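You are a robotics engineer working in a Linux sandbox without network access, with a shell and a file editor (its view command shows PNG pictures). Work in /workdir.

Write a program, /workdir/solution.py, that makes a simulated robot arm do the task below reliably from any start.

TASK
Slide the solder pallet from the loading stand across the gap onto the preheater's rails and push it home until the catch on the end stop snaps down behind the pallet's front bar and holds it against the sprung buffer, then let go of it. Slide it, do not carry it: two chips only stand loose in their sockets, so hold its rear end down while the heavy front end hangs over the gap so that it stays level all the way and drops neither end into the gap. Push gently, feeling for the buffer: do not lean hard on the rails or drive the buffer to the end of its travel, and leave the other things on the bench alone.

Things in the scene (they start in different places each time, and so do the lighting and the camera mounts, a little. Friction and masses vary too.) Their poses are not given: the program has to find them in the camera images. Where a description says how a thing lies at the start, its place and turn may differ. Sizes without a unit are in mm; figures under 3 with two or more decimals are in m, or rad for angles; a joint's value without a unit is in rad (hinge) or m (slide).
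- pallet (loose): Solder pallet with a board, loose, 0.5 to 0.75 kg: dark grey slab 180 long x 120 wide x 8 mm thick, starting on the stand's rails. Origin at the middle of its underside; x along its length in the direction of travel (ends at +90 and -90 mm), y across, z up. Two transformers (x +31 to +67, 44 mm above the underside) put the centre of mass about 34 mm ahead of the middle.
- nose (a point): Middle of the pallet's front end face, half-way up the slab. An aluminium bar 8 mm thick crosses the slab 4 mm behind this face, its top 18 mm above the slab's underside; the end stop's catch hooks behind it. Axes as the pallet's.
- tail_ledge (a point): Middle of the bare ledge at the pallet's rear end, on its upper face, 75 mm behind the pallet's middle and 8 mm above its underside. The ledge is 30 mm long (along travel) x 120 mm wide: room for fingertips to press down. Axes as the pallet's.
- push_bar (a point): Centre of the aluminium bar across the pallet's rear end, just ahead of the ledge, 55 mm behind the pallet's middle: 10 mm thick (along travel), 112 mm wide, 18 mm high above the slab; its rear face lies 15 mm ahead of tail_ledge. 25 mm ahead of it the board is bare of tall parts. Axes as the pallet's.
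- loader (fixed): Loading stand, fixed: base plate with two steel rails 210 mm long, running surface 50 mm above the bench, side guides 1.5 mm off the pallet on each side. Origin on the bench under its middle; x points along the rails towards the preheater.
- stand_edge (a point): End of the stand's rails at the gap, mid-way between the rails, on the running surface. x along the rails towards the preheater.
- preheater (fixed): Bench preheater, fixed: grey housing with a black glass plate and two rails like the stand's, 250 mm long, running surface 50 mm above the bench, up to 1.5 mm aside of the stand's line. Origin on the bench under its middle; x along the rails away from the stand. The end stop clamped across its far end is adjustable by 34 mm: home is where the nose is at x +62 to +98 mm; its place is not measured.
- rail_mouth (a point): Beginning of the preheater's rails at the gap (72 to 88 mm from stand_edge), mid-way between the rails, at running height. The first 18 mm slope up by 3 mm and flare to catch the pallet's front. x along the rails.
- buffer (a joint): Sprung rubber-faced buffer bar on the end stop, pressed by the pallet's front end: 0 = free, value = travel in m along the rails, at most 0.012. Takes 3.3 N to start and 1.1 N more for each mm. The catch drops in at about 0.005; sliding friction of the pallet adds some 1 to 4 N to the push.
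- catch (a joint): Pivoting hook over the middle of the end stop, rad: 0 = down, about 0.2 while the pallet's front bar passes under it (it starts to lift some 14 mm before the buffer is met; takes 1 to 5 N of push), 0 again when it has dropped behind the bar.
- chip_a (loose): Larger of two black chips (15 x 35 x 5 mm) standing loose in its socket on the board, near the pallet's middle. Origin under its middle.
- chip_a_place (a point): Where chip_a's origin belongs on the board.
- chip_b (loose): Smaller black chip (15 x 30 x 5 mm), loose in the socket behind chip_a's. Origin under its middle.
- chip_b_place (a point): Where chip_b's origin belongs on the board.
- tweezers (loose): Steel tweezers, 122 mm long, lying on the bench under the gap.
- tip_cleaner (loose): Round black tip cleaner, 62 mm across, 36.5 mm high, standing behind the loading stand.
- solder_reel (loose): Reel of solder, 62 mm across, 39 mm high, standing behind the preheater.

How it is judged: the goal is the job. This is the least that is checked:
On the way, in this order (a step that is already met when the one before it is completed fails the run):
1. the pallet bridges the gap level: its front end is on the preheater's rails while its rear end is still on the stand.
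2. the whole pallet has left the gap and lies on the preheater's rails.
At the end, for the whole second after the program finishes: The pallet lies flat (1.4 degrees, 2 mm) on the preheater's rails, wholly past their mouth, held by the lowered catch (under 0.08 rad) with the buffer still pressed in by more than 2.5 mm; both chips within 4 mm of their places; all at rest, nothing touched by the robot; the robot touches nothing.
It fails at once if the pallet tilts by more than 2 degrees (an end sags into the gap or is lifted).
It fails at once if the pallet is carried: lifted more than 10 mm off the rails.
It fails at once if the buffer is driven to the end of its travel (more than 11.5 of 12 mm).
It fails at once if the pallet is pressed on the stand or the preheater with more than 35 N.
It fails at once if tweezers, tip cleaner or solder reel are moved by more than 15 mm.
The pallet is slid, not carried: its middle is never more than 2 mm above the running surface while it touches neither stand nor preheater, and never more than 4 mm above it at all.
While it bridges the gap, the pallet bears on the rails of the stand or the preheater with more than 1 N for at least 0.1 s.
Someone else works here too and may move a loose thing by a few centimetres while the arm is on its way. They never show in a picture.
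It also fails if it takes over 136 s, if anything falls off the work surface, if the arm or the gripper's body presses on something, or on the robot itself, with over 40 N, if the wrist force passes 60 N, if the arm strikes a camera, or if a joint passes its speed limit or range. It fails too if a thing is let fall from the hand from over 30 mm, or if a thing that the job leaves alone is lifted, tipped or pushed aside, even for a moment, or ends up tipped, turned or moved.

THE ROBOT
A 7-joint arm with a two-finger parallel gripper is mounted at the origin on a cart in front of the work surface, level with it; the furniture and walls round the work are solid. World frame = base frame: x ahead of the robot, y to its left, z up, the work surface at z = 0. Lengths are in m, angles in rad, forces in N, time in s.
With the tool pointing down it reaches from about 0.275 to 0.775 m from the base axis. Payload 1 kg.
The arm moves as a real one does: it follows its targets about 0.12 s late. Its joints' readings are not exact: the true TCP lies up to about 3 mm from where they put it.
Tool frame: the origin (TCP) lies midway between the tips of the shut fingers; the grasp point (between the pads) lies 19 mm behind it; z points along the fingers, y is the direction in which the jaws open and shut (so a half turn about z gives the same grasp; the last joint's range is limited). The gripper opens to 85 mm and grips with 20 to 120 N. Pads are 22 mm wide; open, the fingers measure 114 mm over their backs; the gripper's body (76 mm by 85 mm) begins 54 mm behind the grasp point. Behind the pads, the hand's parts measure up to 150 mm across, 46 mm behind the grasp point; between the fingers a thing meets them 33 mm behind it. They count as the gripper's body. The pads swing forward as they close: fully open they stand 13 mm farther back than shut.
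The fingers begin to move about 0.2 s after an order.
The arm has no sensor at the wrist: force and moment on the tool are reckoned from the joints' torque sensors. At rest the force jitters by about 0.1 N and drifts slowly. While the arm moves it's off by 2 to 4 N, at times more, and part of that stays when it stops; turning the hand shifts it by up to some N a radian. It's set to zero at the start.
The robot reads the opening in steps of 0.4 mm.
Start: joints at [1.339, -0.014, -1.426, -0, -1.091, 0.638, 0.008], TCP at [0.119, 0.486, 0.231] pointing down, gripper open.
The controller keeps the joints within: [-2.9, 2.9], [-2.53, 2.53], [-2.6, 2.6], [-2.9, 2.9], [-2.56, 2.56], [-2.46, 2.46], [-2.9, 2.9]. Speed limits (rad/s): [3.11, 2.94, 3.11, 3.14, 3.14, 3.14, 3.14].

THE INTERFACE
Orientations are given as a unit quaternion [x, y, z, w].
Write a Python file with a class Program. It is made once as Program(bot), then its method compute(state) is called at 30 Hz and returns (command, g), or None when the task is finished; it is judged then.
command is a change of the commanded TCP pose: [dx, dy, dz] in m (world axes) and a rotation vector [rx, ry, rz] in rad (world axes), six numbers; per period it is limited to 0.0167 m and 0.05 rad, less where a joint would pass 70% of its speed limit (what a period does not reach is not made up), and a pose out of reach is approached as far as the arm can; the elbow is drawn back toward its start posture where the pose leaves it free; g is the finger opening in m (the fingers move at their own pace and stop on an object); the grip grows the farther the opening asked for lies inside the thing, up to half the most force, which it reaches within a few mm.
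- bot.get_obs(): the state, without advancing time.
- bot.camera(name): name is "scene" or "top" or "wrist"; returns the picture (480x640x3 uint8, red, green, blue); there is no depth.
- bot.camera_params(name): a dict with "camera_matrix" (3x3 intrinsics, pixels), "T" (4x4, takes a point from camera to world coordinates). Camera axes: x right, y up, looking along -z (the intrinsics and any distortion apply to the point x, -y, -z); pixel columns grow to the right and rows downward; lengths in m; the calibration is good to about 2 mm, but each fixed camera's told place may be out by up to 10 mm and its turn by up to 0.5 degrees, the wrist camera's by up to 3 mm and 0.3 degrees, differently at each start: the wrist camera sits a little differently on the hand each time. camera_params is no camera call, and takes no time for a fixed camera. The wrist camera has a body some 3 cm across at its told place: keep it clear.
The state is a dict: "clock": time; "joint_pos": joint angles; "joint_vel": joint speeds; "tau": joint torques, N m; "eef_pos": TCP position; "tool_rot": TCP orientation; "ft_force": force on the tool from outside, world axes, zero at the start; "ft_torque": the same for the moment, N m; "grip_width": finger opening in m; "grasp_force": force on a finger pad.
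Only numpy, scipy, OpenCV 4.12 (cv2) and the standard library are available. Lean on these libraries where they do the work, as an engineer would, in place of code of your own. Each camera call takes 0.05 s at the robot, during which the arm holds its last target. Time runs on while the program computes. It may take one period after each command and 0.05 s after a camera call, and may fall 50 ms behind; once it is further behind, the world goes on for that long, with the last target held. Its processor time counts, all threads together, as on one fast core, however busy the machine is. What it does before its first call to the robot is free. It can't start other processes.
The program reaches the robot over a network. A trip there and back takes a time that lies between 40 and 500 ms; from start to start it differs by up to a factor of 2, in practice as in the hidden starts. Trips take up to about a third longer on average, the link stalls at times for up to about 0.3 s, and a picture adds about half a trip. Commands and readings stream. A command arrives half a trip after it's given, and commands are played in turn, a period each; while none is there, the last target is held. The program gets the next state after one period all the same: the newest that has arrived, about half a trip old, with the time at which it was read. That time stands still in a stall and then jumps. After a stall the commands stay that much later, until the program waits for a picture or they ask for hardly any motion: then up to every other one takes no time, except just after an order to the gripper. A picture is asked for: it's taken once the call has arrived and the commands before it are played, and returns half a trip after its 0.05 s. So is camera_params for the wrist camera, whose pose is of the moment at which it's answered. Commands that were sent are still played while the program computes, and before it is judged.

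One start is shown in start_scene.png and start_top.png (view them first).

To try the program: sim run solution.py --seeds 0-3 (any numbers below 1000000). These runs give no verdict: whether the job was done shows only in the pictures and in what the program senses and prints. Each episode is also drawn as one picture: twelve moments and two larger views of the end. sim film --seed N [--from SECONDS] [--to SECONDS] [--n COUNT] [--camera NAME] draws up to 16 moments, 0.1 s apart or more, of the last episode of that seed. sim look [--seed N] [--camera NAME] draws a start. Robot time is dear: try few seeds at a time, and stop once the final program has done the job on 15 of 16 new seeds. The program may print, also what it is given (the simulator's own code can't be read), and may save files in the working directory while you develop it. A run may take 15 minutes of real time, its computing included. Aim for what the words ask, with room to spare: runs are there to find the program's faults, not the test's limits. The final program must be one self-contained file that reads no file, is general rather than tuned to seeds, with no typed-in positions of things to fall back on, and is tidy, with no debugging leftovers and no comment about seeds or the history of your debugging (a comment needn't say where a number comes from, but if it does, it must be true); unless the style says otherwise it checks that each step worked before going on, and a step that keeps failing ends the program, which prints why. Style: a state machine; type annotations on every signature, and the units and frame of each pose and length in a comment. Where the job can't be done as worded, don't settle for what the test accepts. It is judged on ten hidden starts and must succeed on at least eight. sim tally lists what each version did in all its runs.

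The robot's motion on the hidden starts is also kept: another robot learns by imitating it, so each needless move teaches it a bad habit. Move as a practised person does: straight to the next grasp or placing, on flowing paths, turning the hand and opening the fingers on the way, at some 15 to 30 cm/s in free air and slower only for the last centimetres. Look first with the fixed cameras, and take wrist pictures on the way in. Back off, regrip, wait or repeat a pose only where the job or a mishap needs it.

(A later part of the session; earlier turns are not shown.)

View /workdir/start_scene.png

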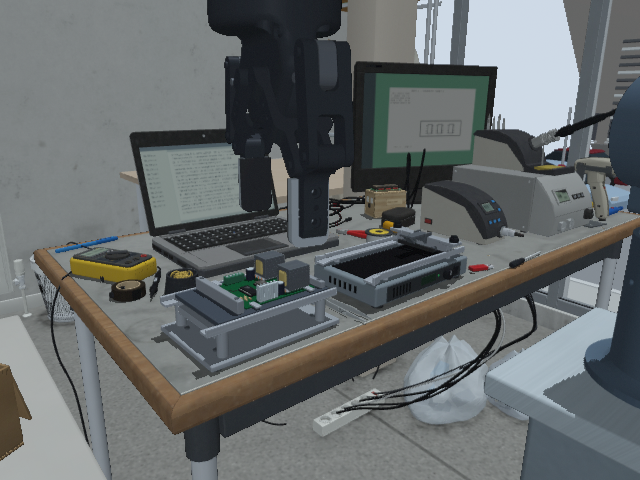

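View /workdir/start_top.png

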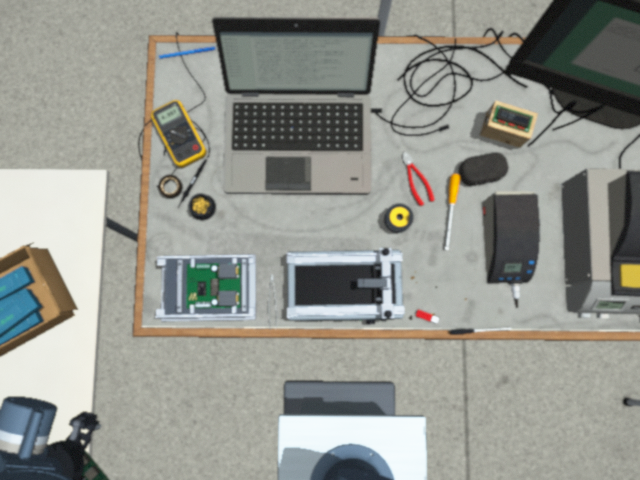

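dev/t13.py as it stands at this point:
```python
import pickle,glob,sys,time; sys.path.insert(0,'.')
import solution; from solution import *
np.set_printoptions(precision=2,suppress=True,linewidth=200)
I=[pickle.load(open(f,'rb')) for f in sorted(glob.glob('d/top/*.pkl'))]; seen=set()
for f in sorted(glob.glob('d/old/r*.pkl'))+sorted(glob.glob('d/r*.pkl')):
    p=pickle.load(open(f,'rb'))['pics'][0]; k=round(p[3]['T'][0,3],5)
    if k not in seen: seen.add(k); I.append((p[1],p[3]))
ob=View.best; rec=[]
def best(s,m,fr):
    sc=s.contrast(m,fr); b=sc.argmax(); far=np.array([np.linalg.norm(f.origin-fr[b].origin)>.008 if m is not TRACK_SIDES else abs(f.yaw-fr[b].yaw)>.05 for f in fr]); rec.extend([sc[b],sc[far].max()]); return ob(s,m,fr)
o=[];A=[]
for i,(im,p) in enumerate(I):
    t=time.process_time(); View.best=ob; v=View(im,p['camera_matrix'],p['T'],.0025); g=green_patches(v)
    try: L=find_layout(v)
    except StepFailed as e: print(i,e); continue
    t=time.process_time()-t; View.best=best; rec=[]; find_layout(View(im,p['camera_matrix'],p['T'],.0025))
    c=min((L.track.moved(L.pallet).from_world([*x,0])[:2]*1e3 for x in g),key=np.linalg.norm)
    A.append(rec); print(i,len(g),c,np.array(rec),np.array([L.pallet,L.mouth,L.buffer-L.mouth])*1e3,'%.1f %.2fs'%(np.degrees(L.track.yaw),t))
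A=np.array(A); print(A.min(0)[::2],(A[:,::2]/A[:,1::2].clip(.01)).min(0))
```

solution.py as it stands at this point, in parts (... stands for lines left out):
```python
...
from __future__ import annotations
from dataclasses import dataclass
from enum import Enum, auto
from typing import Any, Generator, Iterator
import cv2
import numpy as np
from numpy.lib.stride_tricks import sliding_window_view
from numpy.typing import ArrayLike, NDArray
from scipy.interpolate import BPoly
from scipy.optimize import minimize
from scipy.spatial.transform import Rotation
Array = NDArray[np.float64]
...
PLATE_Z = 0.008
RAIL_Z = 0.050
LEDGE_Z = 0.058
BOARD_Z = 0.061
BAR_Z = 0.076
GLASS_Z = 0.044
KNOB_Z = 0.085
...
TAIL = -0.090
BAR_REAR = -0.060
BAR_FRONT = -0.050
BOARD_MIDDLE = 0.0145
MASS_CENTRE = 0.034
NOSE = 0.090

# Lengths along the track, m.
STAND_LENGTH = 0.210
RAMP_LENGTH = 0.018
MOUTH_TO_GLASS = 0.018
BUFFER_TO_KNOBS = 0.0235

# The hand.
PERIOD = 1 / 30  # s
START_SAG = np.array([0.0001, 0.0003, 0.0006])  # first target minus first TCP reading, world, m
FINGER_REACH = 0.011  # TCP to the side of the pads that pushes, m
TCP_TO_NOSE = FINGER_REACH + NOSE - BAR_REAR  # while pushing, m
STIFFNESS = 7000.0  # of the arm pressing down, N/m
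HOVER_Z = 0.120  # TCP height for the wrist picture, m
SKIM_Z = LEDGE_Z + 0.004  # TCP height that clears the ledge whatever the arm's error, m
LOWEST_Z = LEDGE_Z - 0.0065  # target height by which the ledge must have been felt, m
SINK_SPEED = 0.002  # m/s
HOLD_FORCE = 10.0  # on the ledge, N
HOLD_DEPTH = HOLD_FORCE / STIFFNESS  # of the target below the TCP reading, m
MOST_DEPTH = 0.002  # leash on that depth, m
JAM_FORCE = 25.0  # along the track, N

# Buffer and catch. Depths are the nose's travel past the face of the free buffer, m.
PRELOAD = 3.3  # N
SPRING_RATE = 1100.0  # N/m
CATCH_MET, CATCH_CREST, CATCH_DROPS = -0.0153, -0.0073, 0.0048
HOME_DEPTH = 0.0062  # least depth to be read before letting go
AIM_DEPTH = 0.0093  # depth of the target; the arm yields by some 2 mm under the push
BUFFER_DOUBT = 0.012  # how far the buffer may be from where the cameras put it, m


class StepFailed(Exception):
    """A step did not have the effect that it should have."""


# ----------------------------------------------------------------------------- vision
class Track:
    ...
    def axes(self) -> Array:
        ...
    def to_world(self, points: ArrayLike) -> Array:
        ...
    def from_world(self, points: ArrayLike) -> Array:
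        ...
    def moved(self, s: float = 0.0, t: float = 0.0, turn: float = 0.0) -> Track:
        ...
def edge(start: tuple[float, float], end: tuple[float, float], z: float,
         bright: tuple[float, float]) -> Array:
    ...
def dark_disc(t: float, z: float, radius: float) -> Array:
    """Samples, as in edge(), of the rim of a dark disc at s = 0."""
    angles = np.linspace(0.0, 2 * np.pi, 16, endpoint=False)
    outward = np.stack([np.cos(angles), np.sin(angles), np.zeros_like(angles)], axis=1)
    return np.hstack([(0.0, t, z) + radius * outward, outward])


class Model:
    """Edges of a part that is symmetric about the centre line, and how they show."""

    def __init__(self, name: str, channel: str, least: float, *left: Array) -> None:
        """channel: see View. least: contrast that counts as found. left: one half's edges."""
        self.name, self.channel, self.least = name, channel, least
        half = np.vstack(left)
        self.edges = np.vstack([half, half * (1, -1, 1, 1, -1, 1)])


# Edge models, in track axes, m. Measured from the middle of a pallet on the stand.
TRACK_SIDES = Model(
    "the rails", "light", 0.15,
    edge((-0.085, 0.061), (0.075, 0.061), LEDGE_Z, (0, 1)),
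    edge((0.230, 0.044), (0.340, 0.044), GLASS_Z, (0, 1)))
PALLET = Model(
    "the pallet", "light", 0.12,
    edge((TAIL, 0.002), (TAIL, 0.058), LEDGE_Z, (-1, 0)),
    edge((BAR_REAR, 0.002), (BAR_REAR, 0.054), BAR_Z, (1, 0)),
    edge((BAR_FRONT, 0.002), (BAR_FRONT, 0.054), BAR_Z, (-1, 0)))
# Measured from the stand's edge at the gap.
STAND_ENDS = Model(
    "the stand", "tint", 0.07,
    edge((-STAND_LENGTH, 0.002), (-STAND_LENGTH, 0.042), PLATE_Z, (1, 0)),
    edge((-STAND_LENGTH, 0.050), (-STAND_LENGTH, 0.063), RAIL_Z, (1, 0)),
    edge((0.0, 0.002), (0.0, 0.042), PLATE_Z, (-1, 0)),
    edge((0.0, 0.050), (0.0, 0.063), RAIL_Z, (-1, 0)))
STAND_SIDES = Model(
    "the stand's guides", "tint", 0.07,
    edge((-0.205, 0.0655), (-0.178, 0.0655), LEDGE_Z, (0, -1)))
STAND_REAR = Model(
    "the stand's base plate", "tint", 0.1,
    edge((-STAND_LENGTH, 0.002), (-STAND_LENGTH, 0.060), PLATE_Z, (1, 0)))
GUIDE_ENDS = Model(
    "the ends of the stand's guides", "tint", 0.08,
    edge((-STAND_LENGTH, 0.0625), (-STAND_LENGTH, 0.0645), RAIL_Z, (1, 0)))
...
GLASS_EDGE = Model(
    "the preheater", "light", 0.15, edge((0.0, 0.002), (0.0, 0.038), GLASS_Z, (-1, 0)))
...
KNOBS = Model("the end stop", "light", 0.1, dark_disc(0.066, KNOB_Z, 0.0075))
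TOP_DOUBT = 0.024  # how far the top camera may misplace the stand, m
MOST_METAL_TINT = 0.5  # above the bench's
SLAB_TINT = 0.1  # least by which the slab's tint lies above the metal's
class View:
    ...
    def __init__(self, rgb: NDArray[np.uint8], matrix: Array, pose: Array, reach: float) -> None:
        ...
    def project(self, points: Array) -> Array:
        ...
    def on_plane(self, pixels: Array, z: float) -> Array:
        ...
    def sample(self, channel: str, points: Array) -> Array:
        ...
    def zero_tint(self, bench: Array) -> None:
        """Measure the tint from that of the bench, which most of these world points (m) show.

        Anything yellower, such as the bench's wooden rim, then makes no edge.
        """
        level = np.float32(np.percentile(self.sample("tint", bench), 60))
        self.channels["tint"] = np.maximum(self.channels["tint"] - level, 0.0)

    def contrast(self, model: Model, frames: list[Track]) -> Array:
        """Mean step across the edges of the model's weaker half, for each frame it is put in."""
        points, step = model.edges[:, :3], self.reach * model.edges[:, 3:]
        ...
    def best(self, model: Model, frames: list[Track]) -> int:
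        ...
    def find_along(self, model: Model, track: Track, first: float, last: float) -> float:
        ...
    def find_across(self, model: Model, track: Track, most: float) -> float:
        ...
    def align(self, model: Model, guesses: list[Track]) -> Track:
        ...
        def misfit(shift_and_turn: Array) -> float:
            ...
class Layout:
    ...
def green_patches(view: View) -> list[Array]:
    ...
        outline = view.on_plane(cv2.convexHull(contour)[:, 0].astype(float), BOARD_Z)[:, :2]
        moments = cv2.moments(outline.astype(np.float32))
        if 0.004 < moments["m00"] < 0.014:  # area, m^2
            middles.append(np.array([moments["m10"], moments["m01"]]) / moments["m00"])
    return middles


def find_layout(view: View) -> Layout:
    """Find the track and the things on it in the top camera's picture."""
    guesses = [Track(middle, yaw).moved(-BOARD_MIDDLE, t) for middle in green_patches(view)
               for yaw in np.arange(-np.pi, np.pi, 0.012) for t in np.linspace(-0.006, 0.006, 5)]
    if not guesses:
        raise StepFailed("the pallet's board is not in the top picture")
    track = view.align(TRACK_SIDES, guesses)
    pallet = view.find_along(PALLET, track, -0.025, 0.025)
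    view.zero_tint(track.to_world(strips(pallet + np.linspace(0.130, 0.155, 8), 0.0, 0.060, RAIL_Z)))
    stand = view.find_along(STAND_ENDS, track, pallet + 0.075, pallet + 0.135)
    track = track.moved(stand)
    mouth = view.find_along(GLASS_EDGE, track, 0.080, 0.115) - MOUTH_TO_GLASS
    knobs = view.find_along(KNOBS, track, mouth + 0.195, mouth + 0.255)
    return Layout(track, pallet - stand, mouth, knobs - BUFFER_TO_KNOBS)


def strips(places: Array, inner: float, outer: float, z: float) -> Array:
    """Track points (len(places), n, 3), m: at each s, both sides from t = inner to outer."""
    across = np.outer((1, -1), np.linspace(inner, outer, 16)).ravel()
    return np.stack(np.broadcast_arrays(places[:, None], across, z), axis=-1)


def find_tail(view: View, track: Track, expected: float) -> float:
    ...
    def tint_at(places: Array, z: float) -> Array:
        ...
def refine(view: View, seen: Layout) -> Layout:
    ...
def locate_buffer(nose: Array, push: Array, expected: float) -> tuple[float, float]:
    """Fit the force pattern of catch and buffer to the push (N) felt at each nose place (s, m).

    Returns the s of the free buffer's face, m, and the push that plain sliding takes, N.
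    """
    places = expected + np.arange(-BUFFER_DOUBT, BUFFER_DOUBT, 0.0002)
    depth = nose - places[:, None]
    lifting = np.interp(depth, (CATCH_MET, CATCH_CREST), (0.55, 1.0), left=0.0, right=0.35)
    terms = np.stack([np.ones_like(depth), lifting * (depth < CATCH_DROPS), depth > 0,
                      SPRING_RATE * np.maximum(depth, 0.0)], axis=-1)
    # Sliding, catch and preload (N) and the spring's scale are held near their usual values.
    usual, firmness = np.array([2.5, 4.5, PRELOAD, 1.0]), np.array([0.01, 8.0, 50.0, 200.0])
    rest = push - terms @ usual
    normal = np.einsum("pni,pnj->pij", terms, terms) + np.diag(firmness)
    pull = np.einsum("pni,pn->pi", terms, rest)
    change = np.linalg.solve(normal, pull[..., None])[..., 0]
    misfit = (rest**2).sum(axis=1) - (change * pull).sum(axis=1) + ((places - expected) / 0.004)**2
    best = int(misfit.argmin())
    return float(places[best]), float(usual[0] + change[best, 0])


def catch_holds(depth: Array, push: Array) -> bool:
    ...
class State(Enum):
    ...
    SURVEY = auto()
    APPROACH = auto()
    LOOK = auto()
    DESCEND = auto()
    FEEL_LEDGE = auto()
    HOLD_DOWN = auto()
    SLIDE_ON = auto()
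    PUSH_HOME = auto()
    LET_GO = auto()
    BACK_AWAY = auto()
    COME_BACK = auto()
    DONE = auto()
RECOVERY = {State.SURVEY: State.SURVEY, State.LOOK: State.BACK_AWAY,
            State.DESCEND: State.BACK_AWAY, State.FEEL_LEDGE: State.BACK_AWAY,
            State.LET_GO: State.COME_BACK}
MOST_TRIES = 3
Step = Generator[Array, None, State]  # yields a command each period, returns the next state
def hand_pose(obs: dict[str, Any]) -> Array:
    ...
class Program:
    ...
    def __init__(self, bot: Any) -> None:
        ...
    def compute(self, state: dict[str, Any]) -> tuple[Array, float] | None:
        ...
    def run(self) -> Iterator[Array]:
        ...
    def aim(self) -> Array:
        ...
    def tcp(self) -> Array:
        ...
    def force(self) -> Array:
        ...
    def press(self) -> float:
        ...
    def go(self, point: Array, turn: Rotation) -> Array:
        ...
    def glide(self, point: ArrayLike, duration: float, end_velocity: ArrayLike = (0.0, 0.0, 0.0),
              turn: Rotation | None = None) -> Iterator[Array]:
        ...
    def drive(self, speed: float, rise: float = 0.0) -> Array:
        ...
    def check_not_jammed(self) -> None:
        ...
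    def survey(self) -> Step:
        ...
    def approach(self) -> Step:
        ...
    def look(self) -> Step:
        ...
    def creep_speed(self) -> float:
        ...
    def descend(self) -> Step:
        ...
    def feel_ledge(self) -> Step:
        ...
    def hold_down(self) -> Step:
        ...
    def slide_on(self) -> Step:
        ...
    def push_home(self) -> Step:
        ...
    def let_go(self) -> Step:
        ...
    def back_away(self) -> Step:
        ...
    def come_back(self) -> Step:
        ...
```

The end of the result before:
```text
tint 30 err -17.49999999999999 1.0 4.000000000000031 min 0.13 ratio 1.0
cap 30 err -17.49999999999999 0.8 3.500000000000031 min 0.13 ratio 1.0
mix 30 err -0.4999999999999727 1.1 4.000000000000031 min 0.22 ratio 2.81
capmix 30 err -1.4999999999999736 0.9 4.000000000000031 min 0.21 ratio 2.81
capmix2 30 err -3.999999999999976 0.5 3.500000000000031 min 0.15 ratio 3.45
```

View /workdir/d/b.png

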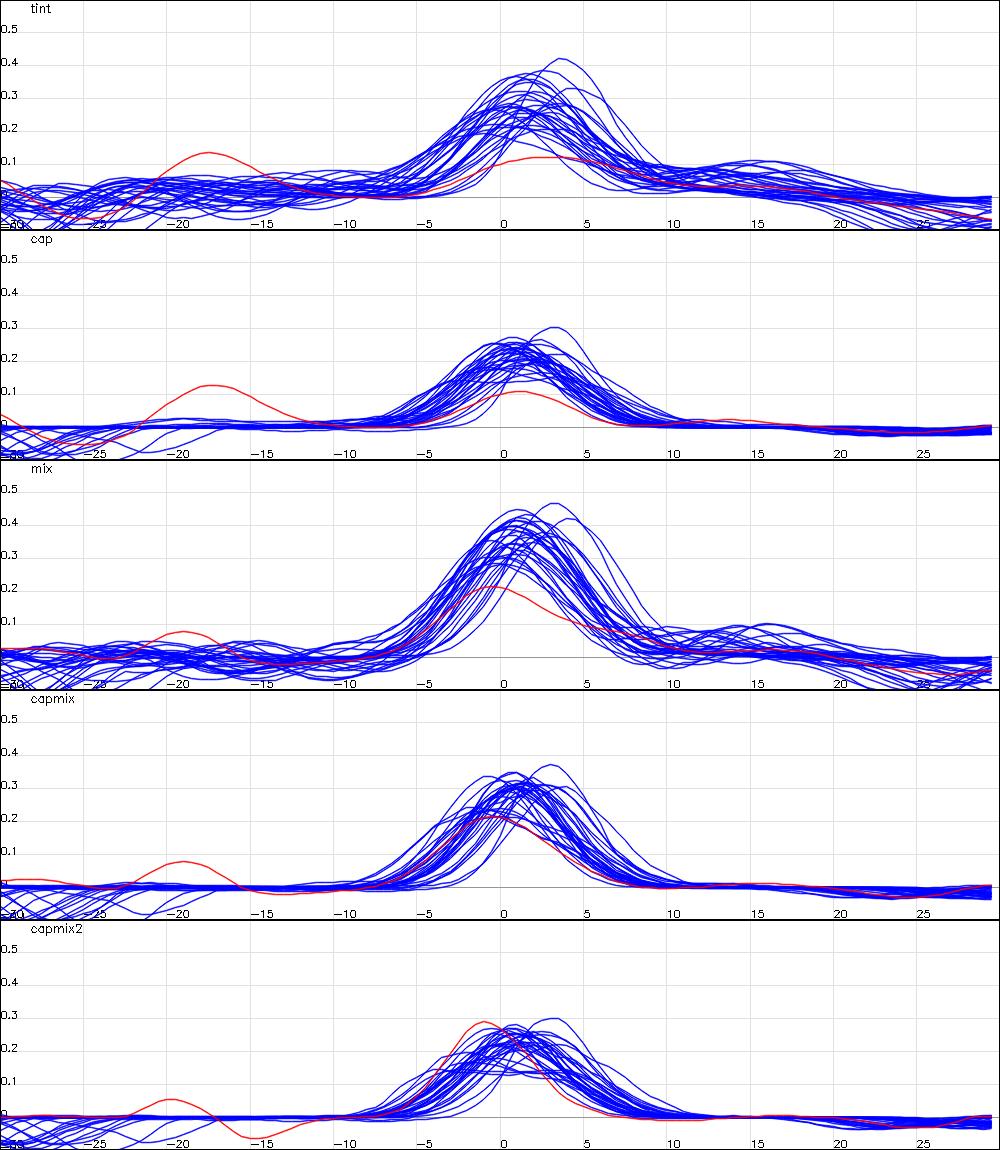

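```bash
cd /workdir; cat > dev/edit13.py <<'E'
s=open('solution.py').read()
def rep(a,b):
    global s
    assert s.count(a)==1,(a,s.count(a)); s=s.replace(a,b)
rep('"the stand", "tint", 0.07,','"the stand", "metal", 0.1,')
a=s.index("    view.zero_tint(track.to_world(strips(pallet"); b=s.index("def strips(")
s=s[:a]+'''    mouth = view.find_along(GLASS_EDGE, track, pallet + 0.172, pallet + 0.234) - MOUTH_TO_GLASS
    knobs = view.find_along(KNOBS, track, mouth + 0.195, mouth + 0.255)
    view.zero_tint(track.to_world(strips(mouth - np.linspace(0.015, 0.060, 8), 0.0, 0.1, RAIL_Z)))
    stand = view.find_along(STAND_ENDS, track, mouth - GAP[1] - 0.005, mouth - GAP[0] + 0.005)
    return Layout(track.moved(stand), pallet - stand, mouth - stand, knobs - BUFFER_TO_KNOBS - stand)


'''+s[b:]
rep("RAMP_LENGTH = 0.018\n","GAP = (0.072, 0.088)  # least and most\nRAMP_LENGTH = 0.018\n")
rep('''        self.channels["tint"] = np.maximum(self.channels["tint"] - level, 0.0)
''','''        self.channels["tint"] = np.maximum(self.channels["tint"] - level, 0.0)
        # Overexposed metal loses its tint, but is then brighter than the bench.
        glare = self.channels["light"] - np.float32(np.percentile(self.sample("light", bench), 80))
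        self.channels["metal"] = self.channels["tint"] + np.maximum(glare, 0.0)
''')
rep("np.arange(-BUFFER_DOUBT, BUFFER_DOUBT, 0.0002)","np.arange(-BUFFER_SEARCH, BUFFER_SEARCH, 0.0002)")
rep("BUFFER_DOUBT = 0.012  # how far the buffer may be from where the cameras put it, m\n","BUFFER_DOUBT = 0.012  # how far the buffer may well be from where the cameras put it, m\nBUFFER_SEARCH = 0.020  # how far from there it is still recognised by touch, m\n")
open('solution.py','w').write(s)
E
python3 dev/edit13.py; python3 dev/t13.py | cut -c1-140 | sed -n '1,32p;$p'; python3 dev/t13.py | grep -c cannot
cat > dev/t15.py <<'E'
import pickle,glob,sys,time; sys.path.insert(0,'.')
from solution import *
np.set_printoptions(precision=1,suppress=True,linewidth=200)
for f in sorted(glob.glob('d/old/r*.pkl'))[6:]+sorted(glob.glob('d/r*.pkl')):
    d=pickle.load(open(f,'rb')); names=[x[0] for x in d['log']]; a=names.index('PUSH_HOME'); z=names.index('LET_GO')+8
    X=[]
    for x in d['log'][a:z]:
        if not X or x[3][0]+.161>X[-1][0]: X.append((x[3][0]+.161,-x[4][0]))
    n,F=np.transpose(X); b=locate_buffer(n,F,d['buf'])[0]; out=[]
    for e in (-.018,-.009,0,.009,.018):
        t=time.process_time(); r=[(k,)+locate_buffer(n[:k+1],F[:k+1],b+e) for k in range(len(n))]; t=(time.process_time()-t)/len(n)
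        fin=[(n[k]-b)*1e3 for k,bb,sl in r if n[k]>bb+HOME_DEPTH and F[k]>sl+6.6]
        out.append('%s/%.1f/%.1f'%(np.array(fin[:1]),max(min(bb,max(n[k],b+e-.012))-b for k,bb,sl in r if n[k]>b-.004)*1e3+9.3,min(bb+.0093-n[k] for k,bb,sl in r if n[k]<b)*1e3))
    print(f[-12:],*out,'%.1fms'%(t*1e3))
E
python3 dev/t15.py
```

```text
0 1 [14.   -0.06] [ 0.33  0.11  0.27 -0.02  0.49  0.1   0.15 -0.01  0.37  0.1 ] [-102.    75.5  218. ] -93.3 0.16s
1 1 [16.    0.36] [ 0.32  0.12  0.24 -0.    0.45  0.02  0.42  0.04  0.34  0.  ] [-100.5   73.   193. ] -88.0 0.11s
2 1 [13.5   0.23] [0.42 0.15 0.37 0.05 0.64 0.07 0.51 0.05 0.37 0.02] [-92.5  85.5 185.5] -85.7 0.10s
3 1 [15.    0.77] [ 0.31  0.11  0.25 -0.01  0.47  0.17  0.42 -0.02  0.41  0.02] [-109.5   70.   186. ] -94.4 0.10s
4 2 [14.    0.47] [ 0.31  0.1   0.29 -0.    0.51  0.08  0.52  0.02  0.43  0.06] [-103.   78.  185.] -90.9 0.26s
5 1 [14.5   0.37] [0.34 0.12 0.32 0.03 0.54 0.04 0.41 0.01 0.31 0.06] [-94.   83.5 191.5] -92.3 0.11s
6 1 [15.   -0.19] [ 0.34  0.11  0.3  -0.    0.51  0.1   0.48  0.03  0.4   0.02] [-108.    86.   196.5] -86.9 0.11s
7 1 [14.    0.36] [ 0.32  0.1   0.27 -0.01  0.45  0.1   0.43  0.01  0.4   0.05] [-103.   85.  185.] -86.4 0.11s
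8 1 [14.5  0.4] [ 0.34  0.14  0.28 -0.02  0.44  0.02  0.28  0.01  0.34  0.03] [-93.   76.5 192. ] -91.4 0.11s
9 1 [14.51  0.65] [ 0.35  0.12  0.26 -0.01  0.51  0.02  0.44  0.01  0.36  0.  ] [-101.5   74.   193. ] -86.7 0.10s
10 1 [15.   -0.37] [ 0.39  0.13  0.31 -0.02  0.58  0.03  0.53  0.03  0.39  0.01] [-94.   74.  218.5] -88.7 0.11s
11 1 [14.    0.36] [0.39 0.14 0.36 0.03 0.58 0.03 0.53 0.06 0.34 0.04] [-93.5  74.5 211. ] -90.4 0.10s
12 1 [16.01  0.65] [0.43 0.15 0.32 0.05 0.68 0.07 0.57 0.06 0.36 0.09] [-101.    76.   199.5] -88.7 0.11s
13 1 [14.5   0.45] [0.38 0.15 0.27 0.02 0.53 0.03 0.44 0.06 0.34 0.07] [-104.5   78.   187. ] -88.9 0.11s
14 1 [15.    0.42] [ 0.35  0.12  0.29 -0.01  0.51  0.02  0.49  0.04  0.41  0.03] [-108.    82.5  193.5] -90.7 0.11s
15 1 [15.    0.84] [0.36 0.12 0.31 0.   0.55 0.08 0.53 0.01 0.35 0.08] [-97.   86.  207.5] -86.4 0.11s
16 1 [14.    0.18] [0.28 0.11 0.26 0.02 0.43 0.07 0.44 0.02 0.4  0.03] [-103.5   83.5  203. ] -93.0 0.10s
17 1 [16.   0.2] [ 0.31  0.1   0.29 -0.01  0.44  0.14  0.45  0.03  0.41  0.05] [-96.   86.5 199.5] -87.9 0.10s
18 1 [14.51  0.76] [ 0.39  0.13  0.32 -0.02  0.54  0.07  0.55  0.01  0.34  0.03] [-94.5  82.5 209. ] -86.8 0.10s
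19 1 [13.5   0.62] [0.33 0.1  0.28 0.03 0.43 0.05 0.44 0.04 0.3  0.02] [-107.    72.5  217. ] -87.4 0.10s
20 1 [14.5   0.65] [ 0.24  0.08  0.24 -0.    0.39  0.06  0.39  0.    0.21  0.08] [-104.5   77.   210. ] -93.6 0.10s
21 1 [14.5   0.51] [ 0.33  0.1   0.32 -0.    0.54  0.02  0.49  0.    0.34  0.03] [-93.   76.5 212. ] -92.4 0.11s
22 1 [15.   -0.22] [ 0.29  0.08  0.3  -0.01  0.48  0.03  0.48  0.01  0.39  0.02] [-95.5  76.  202. ] -88.9 0.11s
23 1 [15.    0.51] [ 0.36  0.11  0.33 -0.    0.53  0.08  0.5   0.03  0.37  0.04] [-96.   79.5 197.5] -88.2 0.11s
24 1 [15.    0.24] [ 0.27  0.09  0.27 -0.02  0.42  0.12  0.45  0.01  0.41  0.01] [-96.5  80.  209. ] -92.4 0.11s
25 1 [14.    0.16] [ 0.31  0.1   0.28 -0.01  0.51  0.23  0.25  0.02  0.4   0.08] [-102.    81.5  191.5] -88.0 0.11s
26 1 [14.01 -0.58] [0.32 0.11 0.31 0.02 0.6  0.09 0.51 0.02 0.32 0.06] [-106.   74.  195.] -92.5 0.11s
27 1 [14.5  -0.02] [ 0.35  0.1   0.29 -0.01  0.51  0.05  0.28  0.02  0.41  0.01] [-111.   74.  201.] -88.6 0.11s
28 1 [15.5   0.56] [ 0.38  0.13  0.32 -0.01  0.54  0.24  0.49  0.02  0.34  0.09] [-101.    79.   198.5] -86.4 0.10s
29 1 [15.   0.9] [ 0.37  0.14  0.31 -0.02  0.53  0.16  0.48  0.02  0.4   0.07] [-95.   83.5 202.5] -93.7 0.11s
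30 1 [14.5  -0.02] [ 0.35  0.15  0.34 -0.01  0.6   0.28  0.52  0.    0.39  0.1 ] [-96.5  83.  201. ] -88.3 0.11s
31 1 [14.51  1.21] [ 0.31  0.11  0.26 -0.02  0.47  0.    0.44  0.03  0.36  0.01] [-95.5  77.  193.5] -85.5 0.11s
[0.23 0.24 0.39 0.15 0.21] [2.17 4.49 2.04 6.52 2.59]
0
6454.343.pkl [6.5]/9.3/9.5 [6.5]/9.3/9.5 [6.5]/9.3/9.5 [6.5]/9.3/9.5 [6.5]/9.3/9.5 0.8ms
6455.183.pkl [6.4]/9.3/9.4 [6.4]/9.3/9.5 [6.4]/9.3/9.5 [6.4]/9.3/9.5 [6.4]/9.3/9.5 0.6ms
6458.197.pkl [6.4]/9.3/9.7 [6.4]/9.3/9.7 [6.4]/9.3/9.7 [6.4]/9.3/9.7 [6.4]/9.3/9.7 0.6ms
6459.804.pkl [6.1]/9.2/9.1 [6.1]/9.3/9.1 [6.4]/9.3/9.1 [6.4]/9.3/9.1 [6.4]/9.3/9.3 0.7ms
6548.712.pkl []/9.3/9.9 []/9.3/9.9 []/9.3/9.9 []/9.3/9.9 []/9.7/9.9 0.7ms
6551.041.pkl []/9.3/9.3 []/9.3/9.3 []/9.3/9.3 []/9.3/9.3 []/9.3/9.3 0.6ms
6723.723.pkl []/9.3/10.0 []/9.3/10.0 []/9.4/10.0 []/9.4/10.0 []/9.7/10.0 0.8ms
6723.764.pkl []/9.3/9.5 []/9.3/9.5 []/9.3/9.5 []/9.3/9.5 []/9.3/9.5 0.7ms
6793.393.pkl [6.2]/9.3/9.6 [6.2]/9.3/9.6 [6.2]/9.3/9.6 [6.5]/9.5/9.6 [6.5]/9.5/9.6 0.7ms
6796.877.pkl [6.2]/9.3/9.5 [6.2]/9.3/9.5 [6.2]/9.3/9.5 [6.2]/9.3/9.5 [6.2]/9.3/9.5 0.7ms
6797.166.pkl [6.5]/9.3/9.3 [6.5]/9.3/9.3 [6.5]/9.3/9.3 [6.5]/9.3/9.3 [6.5]/9.3/9.3 0.6ms
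6798.782.pkl [6.8]/9.3/10.0 [6.8]/9.3/10.0 [6.8]/9.3/10.0 [6.8]/9.3/10.0 [6.8]/9.7/10.0 0.6ms
6843.254.pkl [6.2]/9.3/9.5 [6.2]/9.3/9.5 [6.2]/9.3/9.5 [6.2]/9.3/9.5 [6.2]/9.5/9.5 0.6ms
6843.439.pkl [6.3]/9.3/9.7 [6.3]/9.3/9.7 [6.3]/9.3/9.7 [6.3]/9.3/9.7 [6.3]/9.5/9.7 0.7ms
6843.763.pkl [6.5]/9.3/10.0 [6.5]/9.3/10.0 [6.5]/9.3/10.0 [6.5]/9.3/10.0 [6.5]/9.7/10.0 0.7ms
6844.181.pkl [6.6]/9.3/9.6 [6.6]/9.3/9.6 [6.6]/9.3/9.6 [6.6]/9.3/9.6 [6.6]/9.3/9.6 0.7ms
7086.693.pkl [6.4]/9.3/9.5 [6.4]/9.3/9.7 [6.4]/9.3/9.7 [6.4]/9.3/9.7 [6.4]/9.7/9.7 0.7ms
7087.049.pkl [6.1]/9.3/9.1 [6.1]/9.3/9.1 [6.3]/9.3/9.1 [6.3]/9.3/9.7 [6.3]/9.5/9.7 0.7ms
7088.131.pkl [6.3]/9.3/9.5 [6.3]/9.3/9.5 [6.3]/9.3/9.5 [6.3]/9.3/9.5 [6.3]/9.3/9.5 0.6ms
7089.435.pkl [6.4]/9.7/9.5 [6.4]/9.7/9.5 [6.4]/9.7/9.5 [6.4]/9.7/9.5 [6.7]/9.7/9.5 0.7ms
7129.950.pkl [6.5]/9.3/9.5 [6.5]/9.3/9.5 [6.5]/9.3/9.5 [6.5]/9.3/9.5 [6.5]/9.3/9.5 0.6ms
7132.328.pkl [6.2]/9.3/9.6 [6.2]/9.3/9.6 [6.2]/9.3/9.6 [6.2]/9.3/9.6 [6.2]/9.5/9.6 0.7ms
7132.964.pkl [6.4]/9.5/10.0 [6.4]/9.5/10.4 [6.4]/9.6/10.4 [6.4]/9.6/10.4 [6.4]/10.3/10.4 0.7ms
7134.192.pkl [6.7]/9.3/9.4 [6.7]/9.3/9.4 [6.7]/9.3/9.4 [6.7]/9.3/9.6 [6.7]/9.9/9.8 0.7ms
7439.822.pkl [6.5]/9.3/9.8 [6.5]/9.3/9.8 [6.5]/9.3/9.8 [6.5]/9.3/9.8 [6.5]/9.5/9.8 0.6ms
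7440.460.pkl [6.1]/9.3/9.8 [6.1]/9.3/13.0 [6.1]/9.3/13.0 [6.1]/9.3/13.0 [6.6]/9.7/13.0 0.6ms
7442.933.pkl [6.3]/9.3/9.5 [6.3]/9.3/9.5 [6.3]/9.3/9.5 [6.3]/9.3/9.5 [6.3]/9.3/9.5 0.7ms
7457.395.pkl [-10.7]/9.3/0.3 [6.7]/9.3/7.4 [6.7]/9.3/10.2 [6.7]/9.3/10.2 [6.7]/9.5/10.2 0.5ms
```

```bash
cd /workdir; for s in 318 400-403 404-407 408-411 412-415; do sim run solution.py --seeds $s | grep -v "drawn\|printed:"; done; sim tally | tail -3; python3 - <<'E'
import glob,cv2,numpy as np,os
o=[]
for s in range(400,416):
    f=sorted(glob.glob(f'/workdir/pics/film_*_{s}.png'),key=os.path.getmtime)
    o.append(cv2.resize(cv2.imread(f[-1])[675+170:675+350,600+120:600+460],None,fx=1.4,fy=1.4,interpolation=cv2.INTER_CUBIC) if f else np.zeros((252,476,3),np.uint8))
cv2.imwrite('/workdir/d/b.png',np.vstack([np.hstack(o[i:i+4]) for i in range(0,16,4)]))
E
```

View /workdir/d/b.png

```text
seed 318: ran (21.32 s, 0.12 s of it while the program computed)
  peaks (forces smoothed over 0.04 s; joint_speed as a share of its limit): {'wrist_N': 16.57, 'joint_speed': 0.2}
    The catch holds the pallet (fingertips on the ledge at 57.4 mm, buffer pressed 8.3 mm with 15 N).
1 run
seed 400: ran (21.36 s, 0.15 s of it while the program computed)
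  peaks (forces smoothed over 0.04 s; joint_speed as a share of its limit): {'wrist_N': 15.56, 'joint_speed': 0.21}
    The catch holds the pallet (fingertips on the ledge at 57.3 mm, buffer pressed 8.6 mm with 13 N).
seed 401: ran (22.36 s, 0.12 s of it while the program computed)
  peaks (forces smoothed over 0.04 s; joint_speed as a share of its limit): {'wrist_N': 16.33, 'joint_speed': 0.19}
    The catch holds the pallet (fingertips on the ledge at 57.3 mm, buffer pressed 7.7 mm with 11 N).
seed 402: ran (21.39 s, 0.12 s of it while the program computed)
  peaks (forces smoothed over 0.04 s; joint_speed as a share of its limit): {'wrist_N': 14.07, 'joint_speed': 0.21}
    The catch holds the pallet (fingertips on the ledge at 57.4 mm, buffer pressed 8.1 mm with 13 N).
seed 403: ran (22.55 s, 0.14 s of it while the program computed)
  peaks (forces smoothed over 0.04 s; joint_speed as a share of its limit): {'wrist_N': 14.27, 'joint_speed': 0.22}
    The catch holds the pallet (fingertips on the ledge at 57.3 mm, buffer pressed 7.6 mm with 12 N).
4 run
seed 404: ran (21.86 s, 0.1 s of it while the program computed)
  peaks (forces smoothed over 0.04 s; joint_speed as a share of its limit): {'wrist_N': 15.05, 'joint_speed': 0.2}
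    The catch holds the pallet (fingertips on the ledge at 57.3 mm, buffer pressed 8.0 mm with 11 N).
seed 405: ran (21.87 s, 0.13 s of it while the program computed)
  peaks (forces smoothed over 0.04 s; joint_speed as a share of its limit): {'wrist_N': 17.87, 'joint_speed': 0.24}
    The catch holds the pallet (fingertips on the ledge at 57.4 mm, buffer pressed 7.5 mm with 12 N).
seed 406: ran (23.01 s, 0.13 s of it while the program computed)
  peaks (forces smoothed over 0.04 s; joint_speed as a share of its limit): {'wrist_N': 21.81, 'joint_speed': 0.23}
    The catch holds the pallet (fingertips on the ledge at 57.4 mm, buffer pressed 8.0 mm with 13 N).
seed 407: ran (21.76 s, 0.13 s of it while the program computed)
  peaks (forces smoothed over 0.04 s; joint_speed as a share of its limit): {'wrist_N': 15.59, 'joint_speed': 0.22}
    The catch holds the pallet (fingertips on the ledge at 57.3 mm, buffer pressed 7.6 mm with 13 N).
4 run
seed 408: ran (22.22 s, 0.15 s of it while the program computed)
  peaks (forces smoothed over 0.04 s; joint_speed as a share of its limit): {'wrist_N': 14.07, 'joint_speed': 0.23}
    The catch holds the pallet (fingertips on the ledge at 57.3 mm, buffer pressed 7.3 mm with 14 N).
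seed 409: ran (21.96 s, 0.15 s of it while the program computed)
  peaks (forces smoothed over 0.04 s; joint_speed as a share of its limit): {'wrist_N': 14.15, 'joint_speed': 0.23}
    The catch holds the pallet (fingertips on the ledge at 57.4 mm, buffer pressed 7.7 mm with 14 N).
seed 410: ran (22.12 s, 0.11 s of it while the program computed)
  peaks (forces smoothed over 0.04 s; joint_speed as a share of its limit): {'wrist_N': 15.81, 'joint_speed': 0.2}
    The catch holds the pallet (fingertips on the ledge at 57.4 mm, buffer pressed 8.4 mm with 14 N).
seed 411: ran (21.97 s, 0.13 s of it while the program computed)
  peaks (forces smoothed over 0.04 s; joint_speed as a share of its limit): {'wrist_N': 14.2, 'joint_speed': 0.21}
    The catch holds the pallet (fingertips on the ledge at 57.3 mm, buffer pressed 8.2 mm with 14 N).
4 run
seed 412: ran (23.28 s, 0.14 s of it while the program computed)
  peaks (forces smoothed over 0.04 s; joint_speed as a share of its limit): {'wrist_N': 13.82, 'joint_speed': 0.2}
    The catch holds the pallet (fingertips on the ledge at 57.3 mm, buffer pressed 8.1 mm with 13 N).
seed 413: ran (22.36 s, 0.16 s of it while the program computed)
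  peaks (forces smoothed over 0.04 s; joint_speed as a share of its limit): {'wrist_N': 15.53, 'joint_speed': 0.2}
    The catch holds the pallet (fingertips on the ledge at 57.4 mm, buffer pressed 8.4 mm with 14 N).
seed 414: ran (23.02 s, 0.09 s of it while the program computed)
  peaks (forces smoothed over 0.04 s; joint_speed as a share of its limit): {'wrist_N': 14.97, 'joint_speed': 0.21}
    The catch holds the pallet (fingertips on the ledge at 57.3 mm, buffer pressed 8.1 mm with 15 N).
seed 415: ran (3.71 s, 0.3 s of it while the program computed)
  peaks (forces smoothed over 0.04 s; joint_speed as a share of its limit): {'wrist_N': 0.07, 'joint_speed': 0.0}
    SURVEY failed, trying again: cannot see the end stop (contrast 0.10)
    SURVEY failed, trying again: cannot see the end stop (contrast 0.10)
    Giving up in SURVEY: cannot see the end stop (contrast 0.10)
4 run
version 12, dev/probe3.py: 9 runs, on seeds 300-303,316-320; peak wrist force 0 N, highest fall 0 mm, largest shift of a thing to be left alone 0 mm
version 13, dev/logged.py: 4 runs, on seeds 212,215,302,318; peak wrist force 39 N, highest fall 0 mm, largest shift of a thing to be left alone 0 mm
version 14, solution.py as it stands: 17 runs, on seeds 318,400-415; peak wrist force 22 N, highest fall 0 mm, largest shift of a thing to be left alone 0 mm
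```

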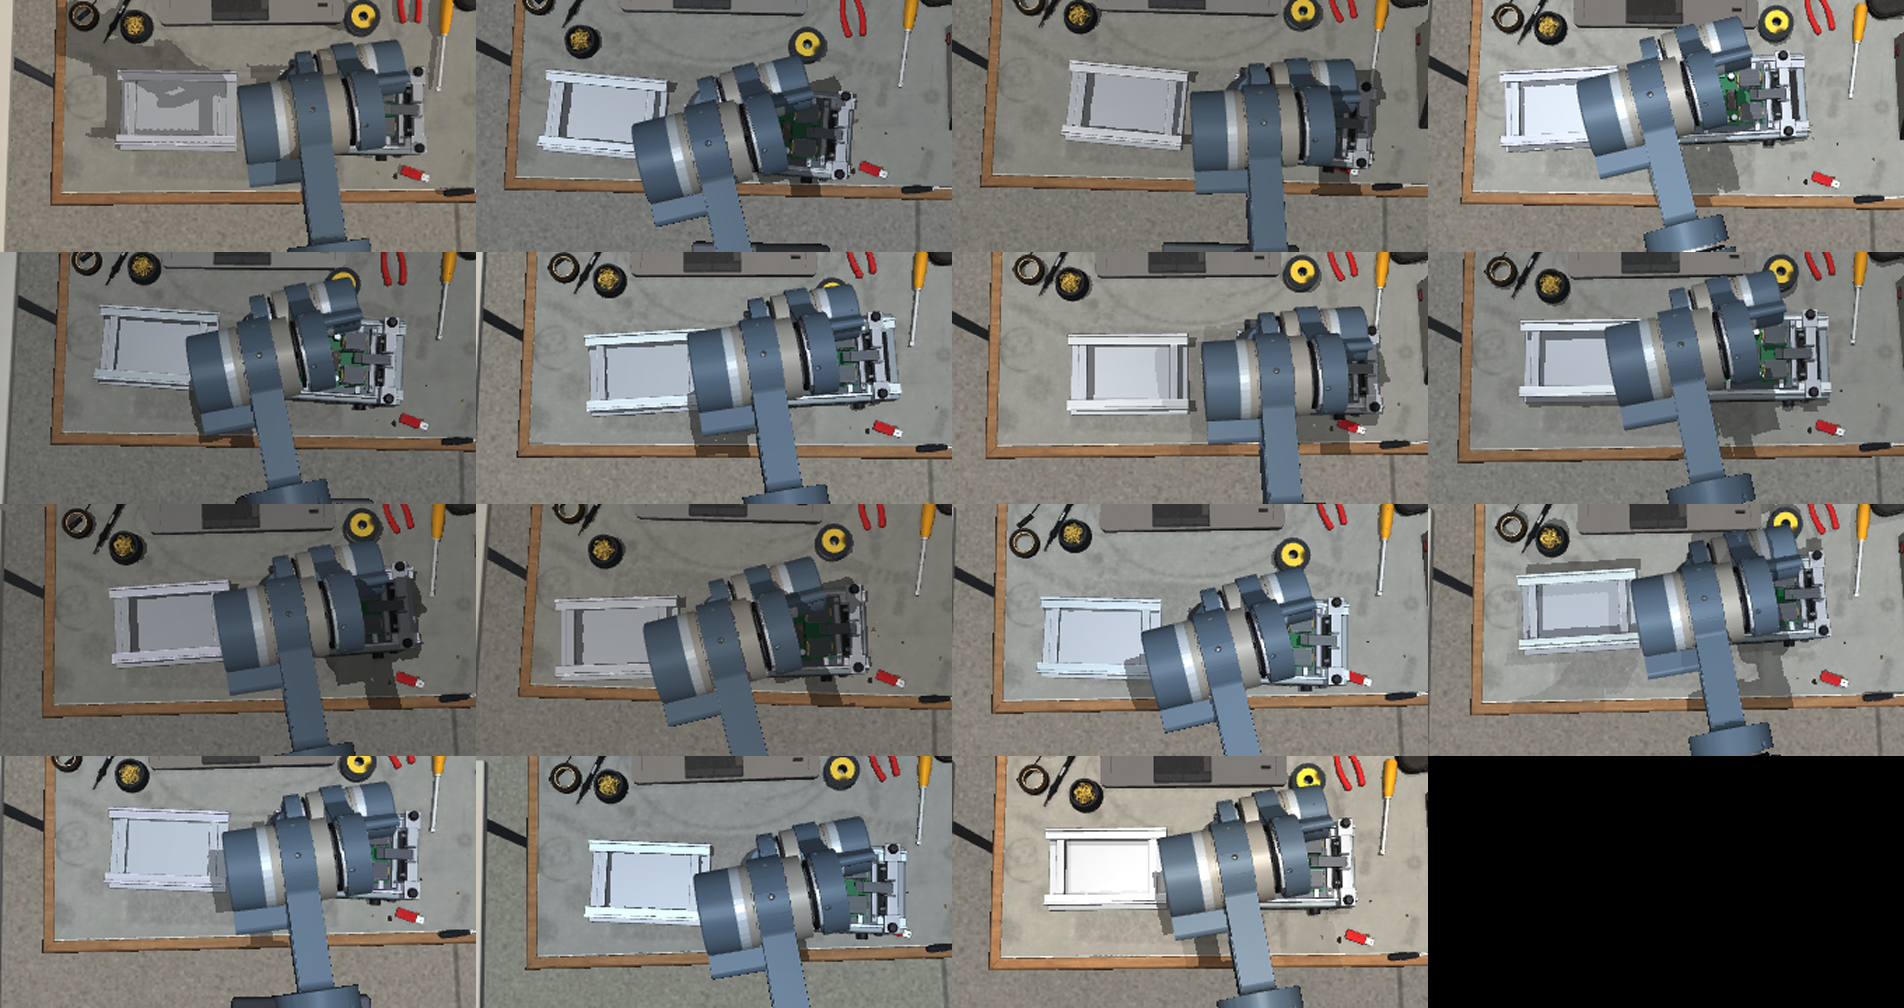

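```bash
cd /workdir; sim look --seed 415 --camera top; python3 - <<'E'
import glob,os,cv2,pickle,numpy as np,sys
sys.path.insert(0,'.')
from solution import *
f=max(glob.glob('pics/*')+glob.glob('*.png'),key=os.path.getmtime); a=cv2.imread(f); print(f,a.shape)
im,p=pickle.load(open(sorted(glob.glob('d/top/*.pkl'))[0],'rb')); v=View(im,p['camera_matrix'],p['T'],.0025); L=find_layout(v)
b=cv2.resize(im[...,::-1],None,fx=5,fy=5,interpolation=cv2.INTER_CUBIC)
for q in v.project(L.track.moved(L.buffer+BUFFER_TO_KNOBS).to_world(KNOBS.edges[:,:3])): cv2.circle(b,tuple(np.round(q*5+2).astype(int)),1,(0,0,255),-1)
cv2.imwrite('d/b.png',np.hstack([cv2.resize(a,(3200,2400),interpolation=cv2.INTER_CUBIC)[1000:1750,1300:2300],b[1000:1750,1300:2300]]))
E
```

View /workdir/d/b.png

```text
picture: /workdir/pics/look_1.png
pics/look_1.png (480, 640, 3)
```

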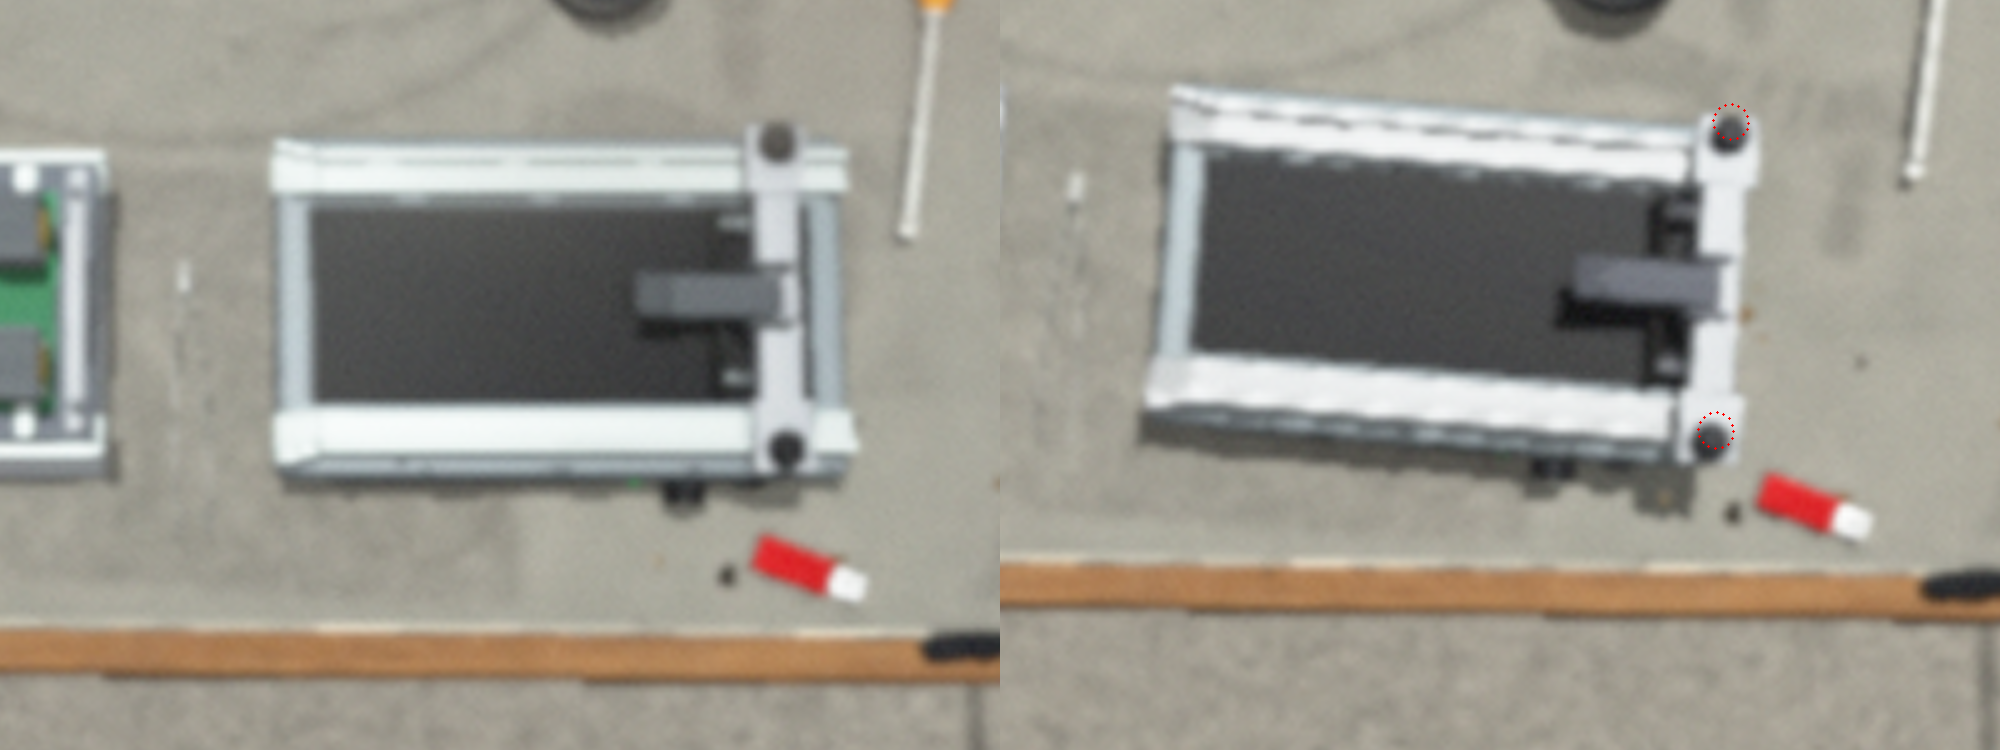

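```bash
cd /workdir; cp solution.py dev/tested.py; python3 - <<'E'
s=open('solution.py').read()
a='''    knobs = view.find_along(KNOBS, track, mouth + 0.195, mouth + 0.255)
'''
assert s.count(a)==1
s=s.replace(a,"    knobs = find_knobs(view, track, mouth + 0.195, mouth + 0.255)\n")
s=s.replace('''def find_layout(''','''def find_knobs(view: View, track: Track, first: float, last: float) -> float:
    """The s, m, of the end stop's knobs, between first and last."""
    try:
        return view.find_along(KNOBS, track, first, last)
    except StepFailed:  # shading beside the glass can draw the centre line a little to one side
        places = [(s, t) for s in np.arange(first, last, 0.001) for t in np.linspace(-0.006, 0.006, 9)]
        return float(places[view.best(KNOBS, [track.moved(*place) for place in places])][0])


def find_layout(''')
open('solution.py','w').write(s)
E
cat > dev/t16.py <<'E'
import pickle,glob,sys,cv2,numpy as np; sys.path.insert(0,'.')
import solution as N, tested as O
I=[pickle.load(open(f,'rb')) for f in sorted(glob.glob('d/top/*.pkl'))]; seen=set()
for f in sorted(glob.glob('d/old/r*.pkl'))+sorted(glob.glob('d/r*.pkl')):
    p=pickle.load(open(f,'rb'))['pics'][0]; k=round(p[3]['T'][0,3],5)
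    if k not in seen: seen.add(k); I.append((p[1],p[3]))
def lay(M,im,p):
    try: L=M.find_layout(M.View(im,p['camera_matrix'],p['T'],.0025)); return (*L.track.origin,L.track.yaw,L.pallet,L.mouth,L.buffer)
    except M.StepFailed as e: return str(e)
print('identical',sum(lay(N,*x)==lay(O,*x) for x in I),'of',len(I))
E=[]
for im,p in I:
    v=N.View(im,p['camera_matrix'],p['T'],.0025); L=N.find_layout(v); t0=v.find_across(N.KNOBS,L.track.moved(L.buffer+N.BUFFER_TO_KNOBS),.008)
    for t in (-.005,.005): E.append(N.find_knobs(v,L.track.moved(t=t0+t),L.mouth+.195,L.mouth+.255)-N.BUFFER_TO_KNOBS-L.buffer)
print('line 5 mm off: max error mm',np.abs(E).max()*1e3)
im=cv2.imread('pics/look_1.png')[...,::-1].copy()
for _,p in I[:6]: print('415, borrowed camera:',[r if isinstance(r,str) else np.round(np.array(r[3:])*1e3,1) for r in (lay(O,im,p),lay(N,im,p))])
E
python3 dev/t16.py; diff dev/tested.py solution.py; grep -n "DBG\|seed\|open(" solution.py
```

```text
identical 62 of 62
line 5 mm off: max error mm 2.500000000000002
415, borrowed camera: [array([-92.5,  74.5, 268. ]), array([-92.5,  74.5, 268. ])]
415, borrowed camera: [array([-91. ,  80.5, 278.5]), array([-91. ,  80.5, 278.5])]
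415, borrowed camera: [array([-91. ,  80.5, 278. ]), array([-91. ,  80.5, 278. ])]
415, borrowed camera: [array([-92. ,  79.5, 276.5]), array([-92. ,  79.5, 276.5])]
415, borrowed camera: [array([-91.5,  79. , 276.5]), array([-91.5,  79. , 276.5])]
415, borrowed camera: [array([-92.5,  73.5, 267.5]), array([-92.5,  73.5, 267.5])]
273a274,282
> def find_knobs(view: View, track: Track, first: float, last: float) -> float:
>     """The s, m, of the end stop's knobs, between first and last."""
>     try:
>         return view.find_along(KNOBS, track, first, last)
>     except StepFailed:  # shading beside the glass can draw the centre line a little to one side
>         places = [(s, t) for s in np.arange(first, last, 0.001) for t in np.linspace(-0.006, 0.006, 9)]
>         return float(places[view.best(KNOBS, [track.moved(*place) for place in places])][0])
> 
> 
283c292
<     knobs = view.find_along(KNOBS, track, mouth + 0.195, mouth + 0.255)
---
>     knobs = find_knobs(view, track, mouth + 0.195, mouth + 0.255)
```

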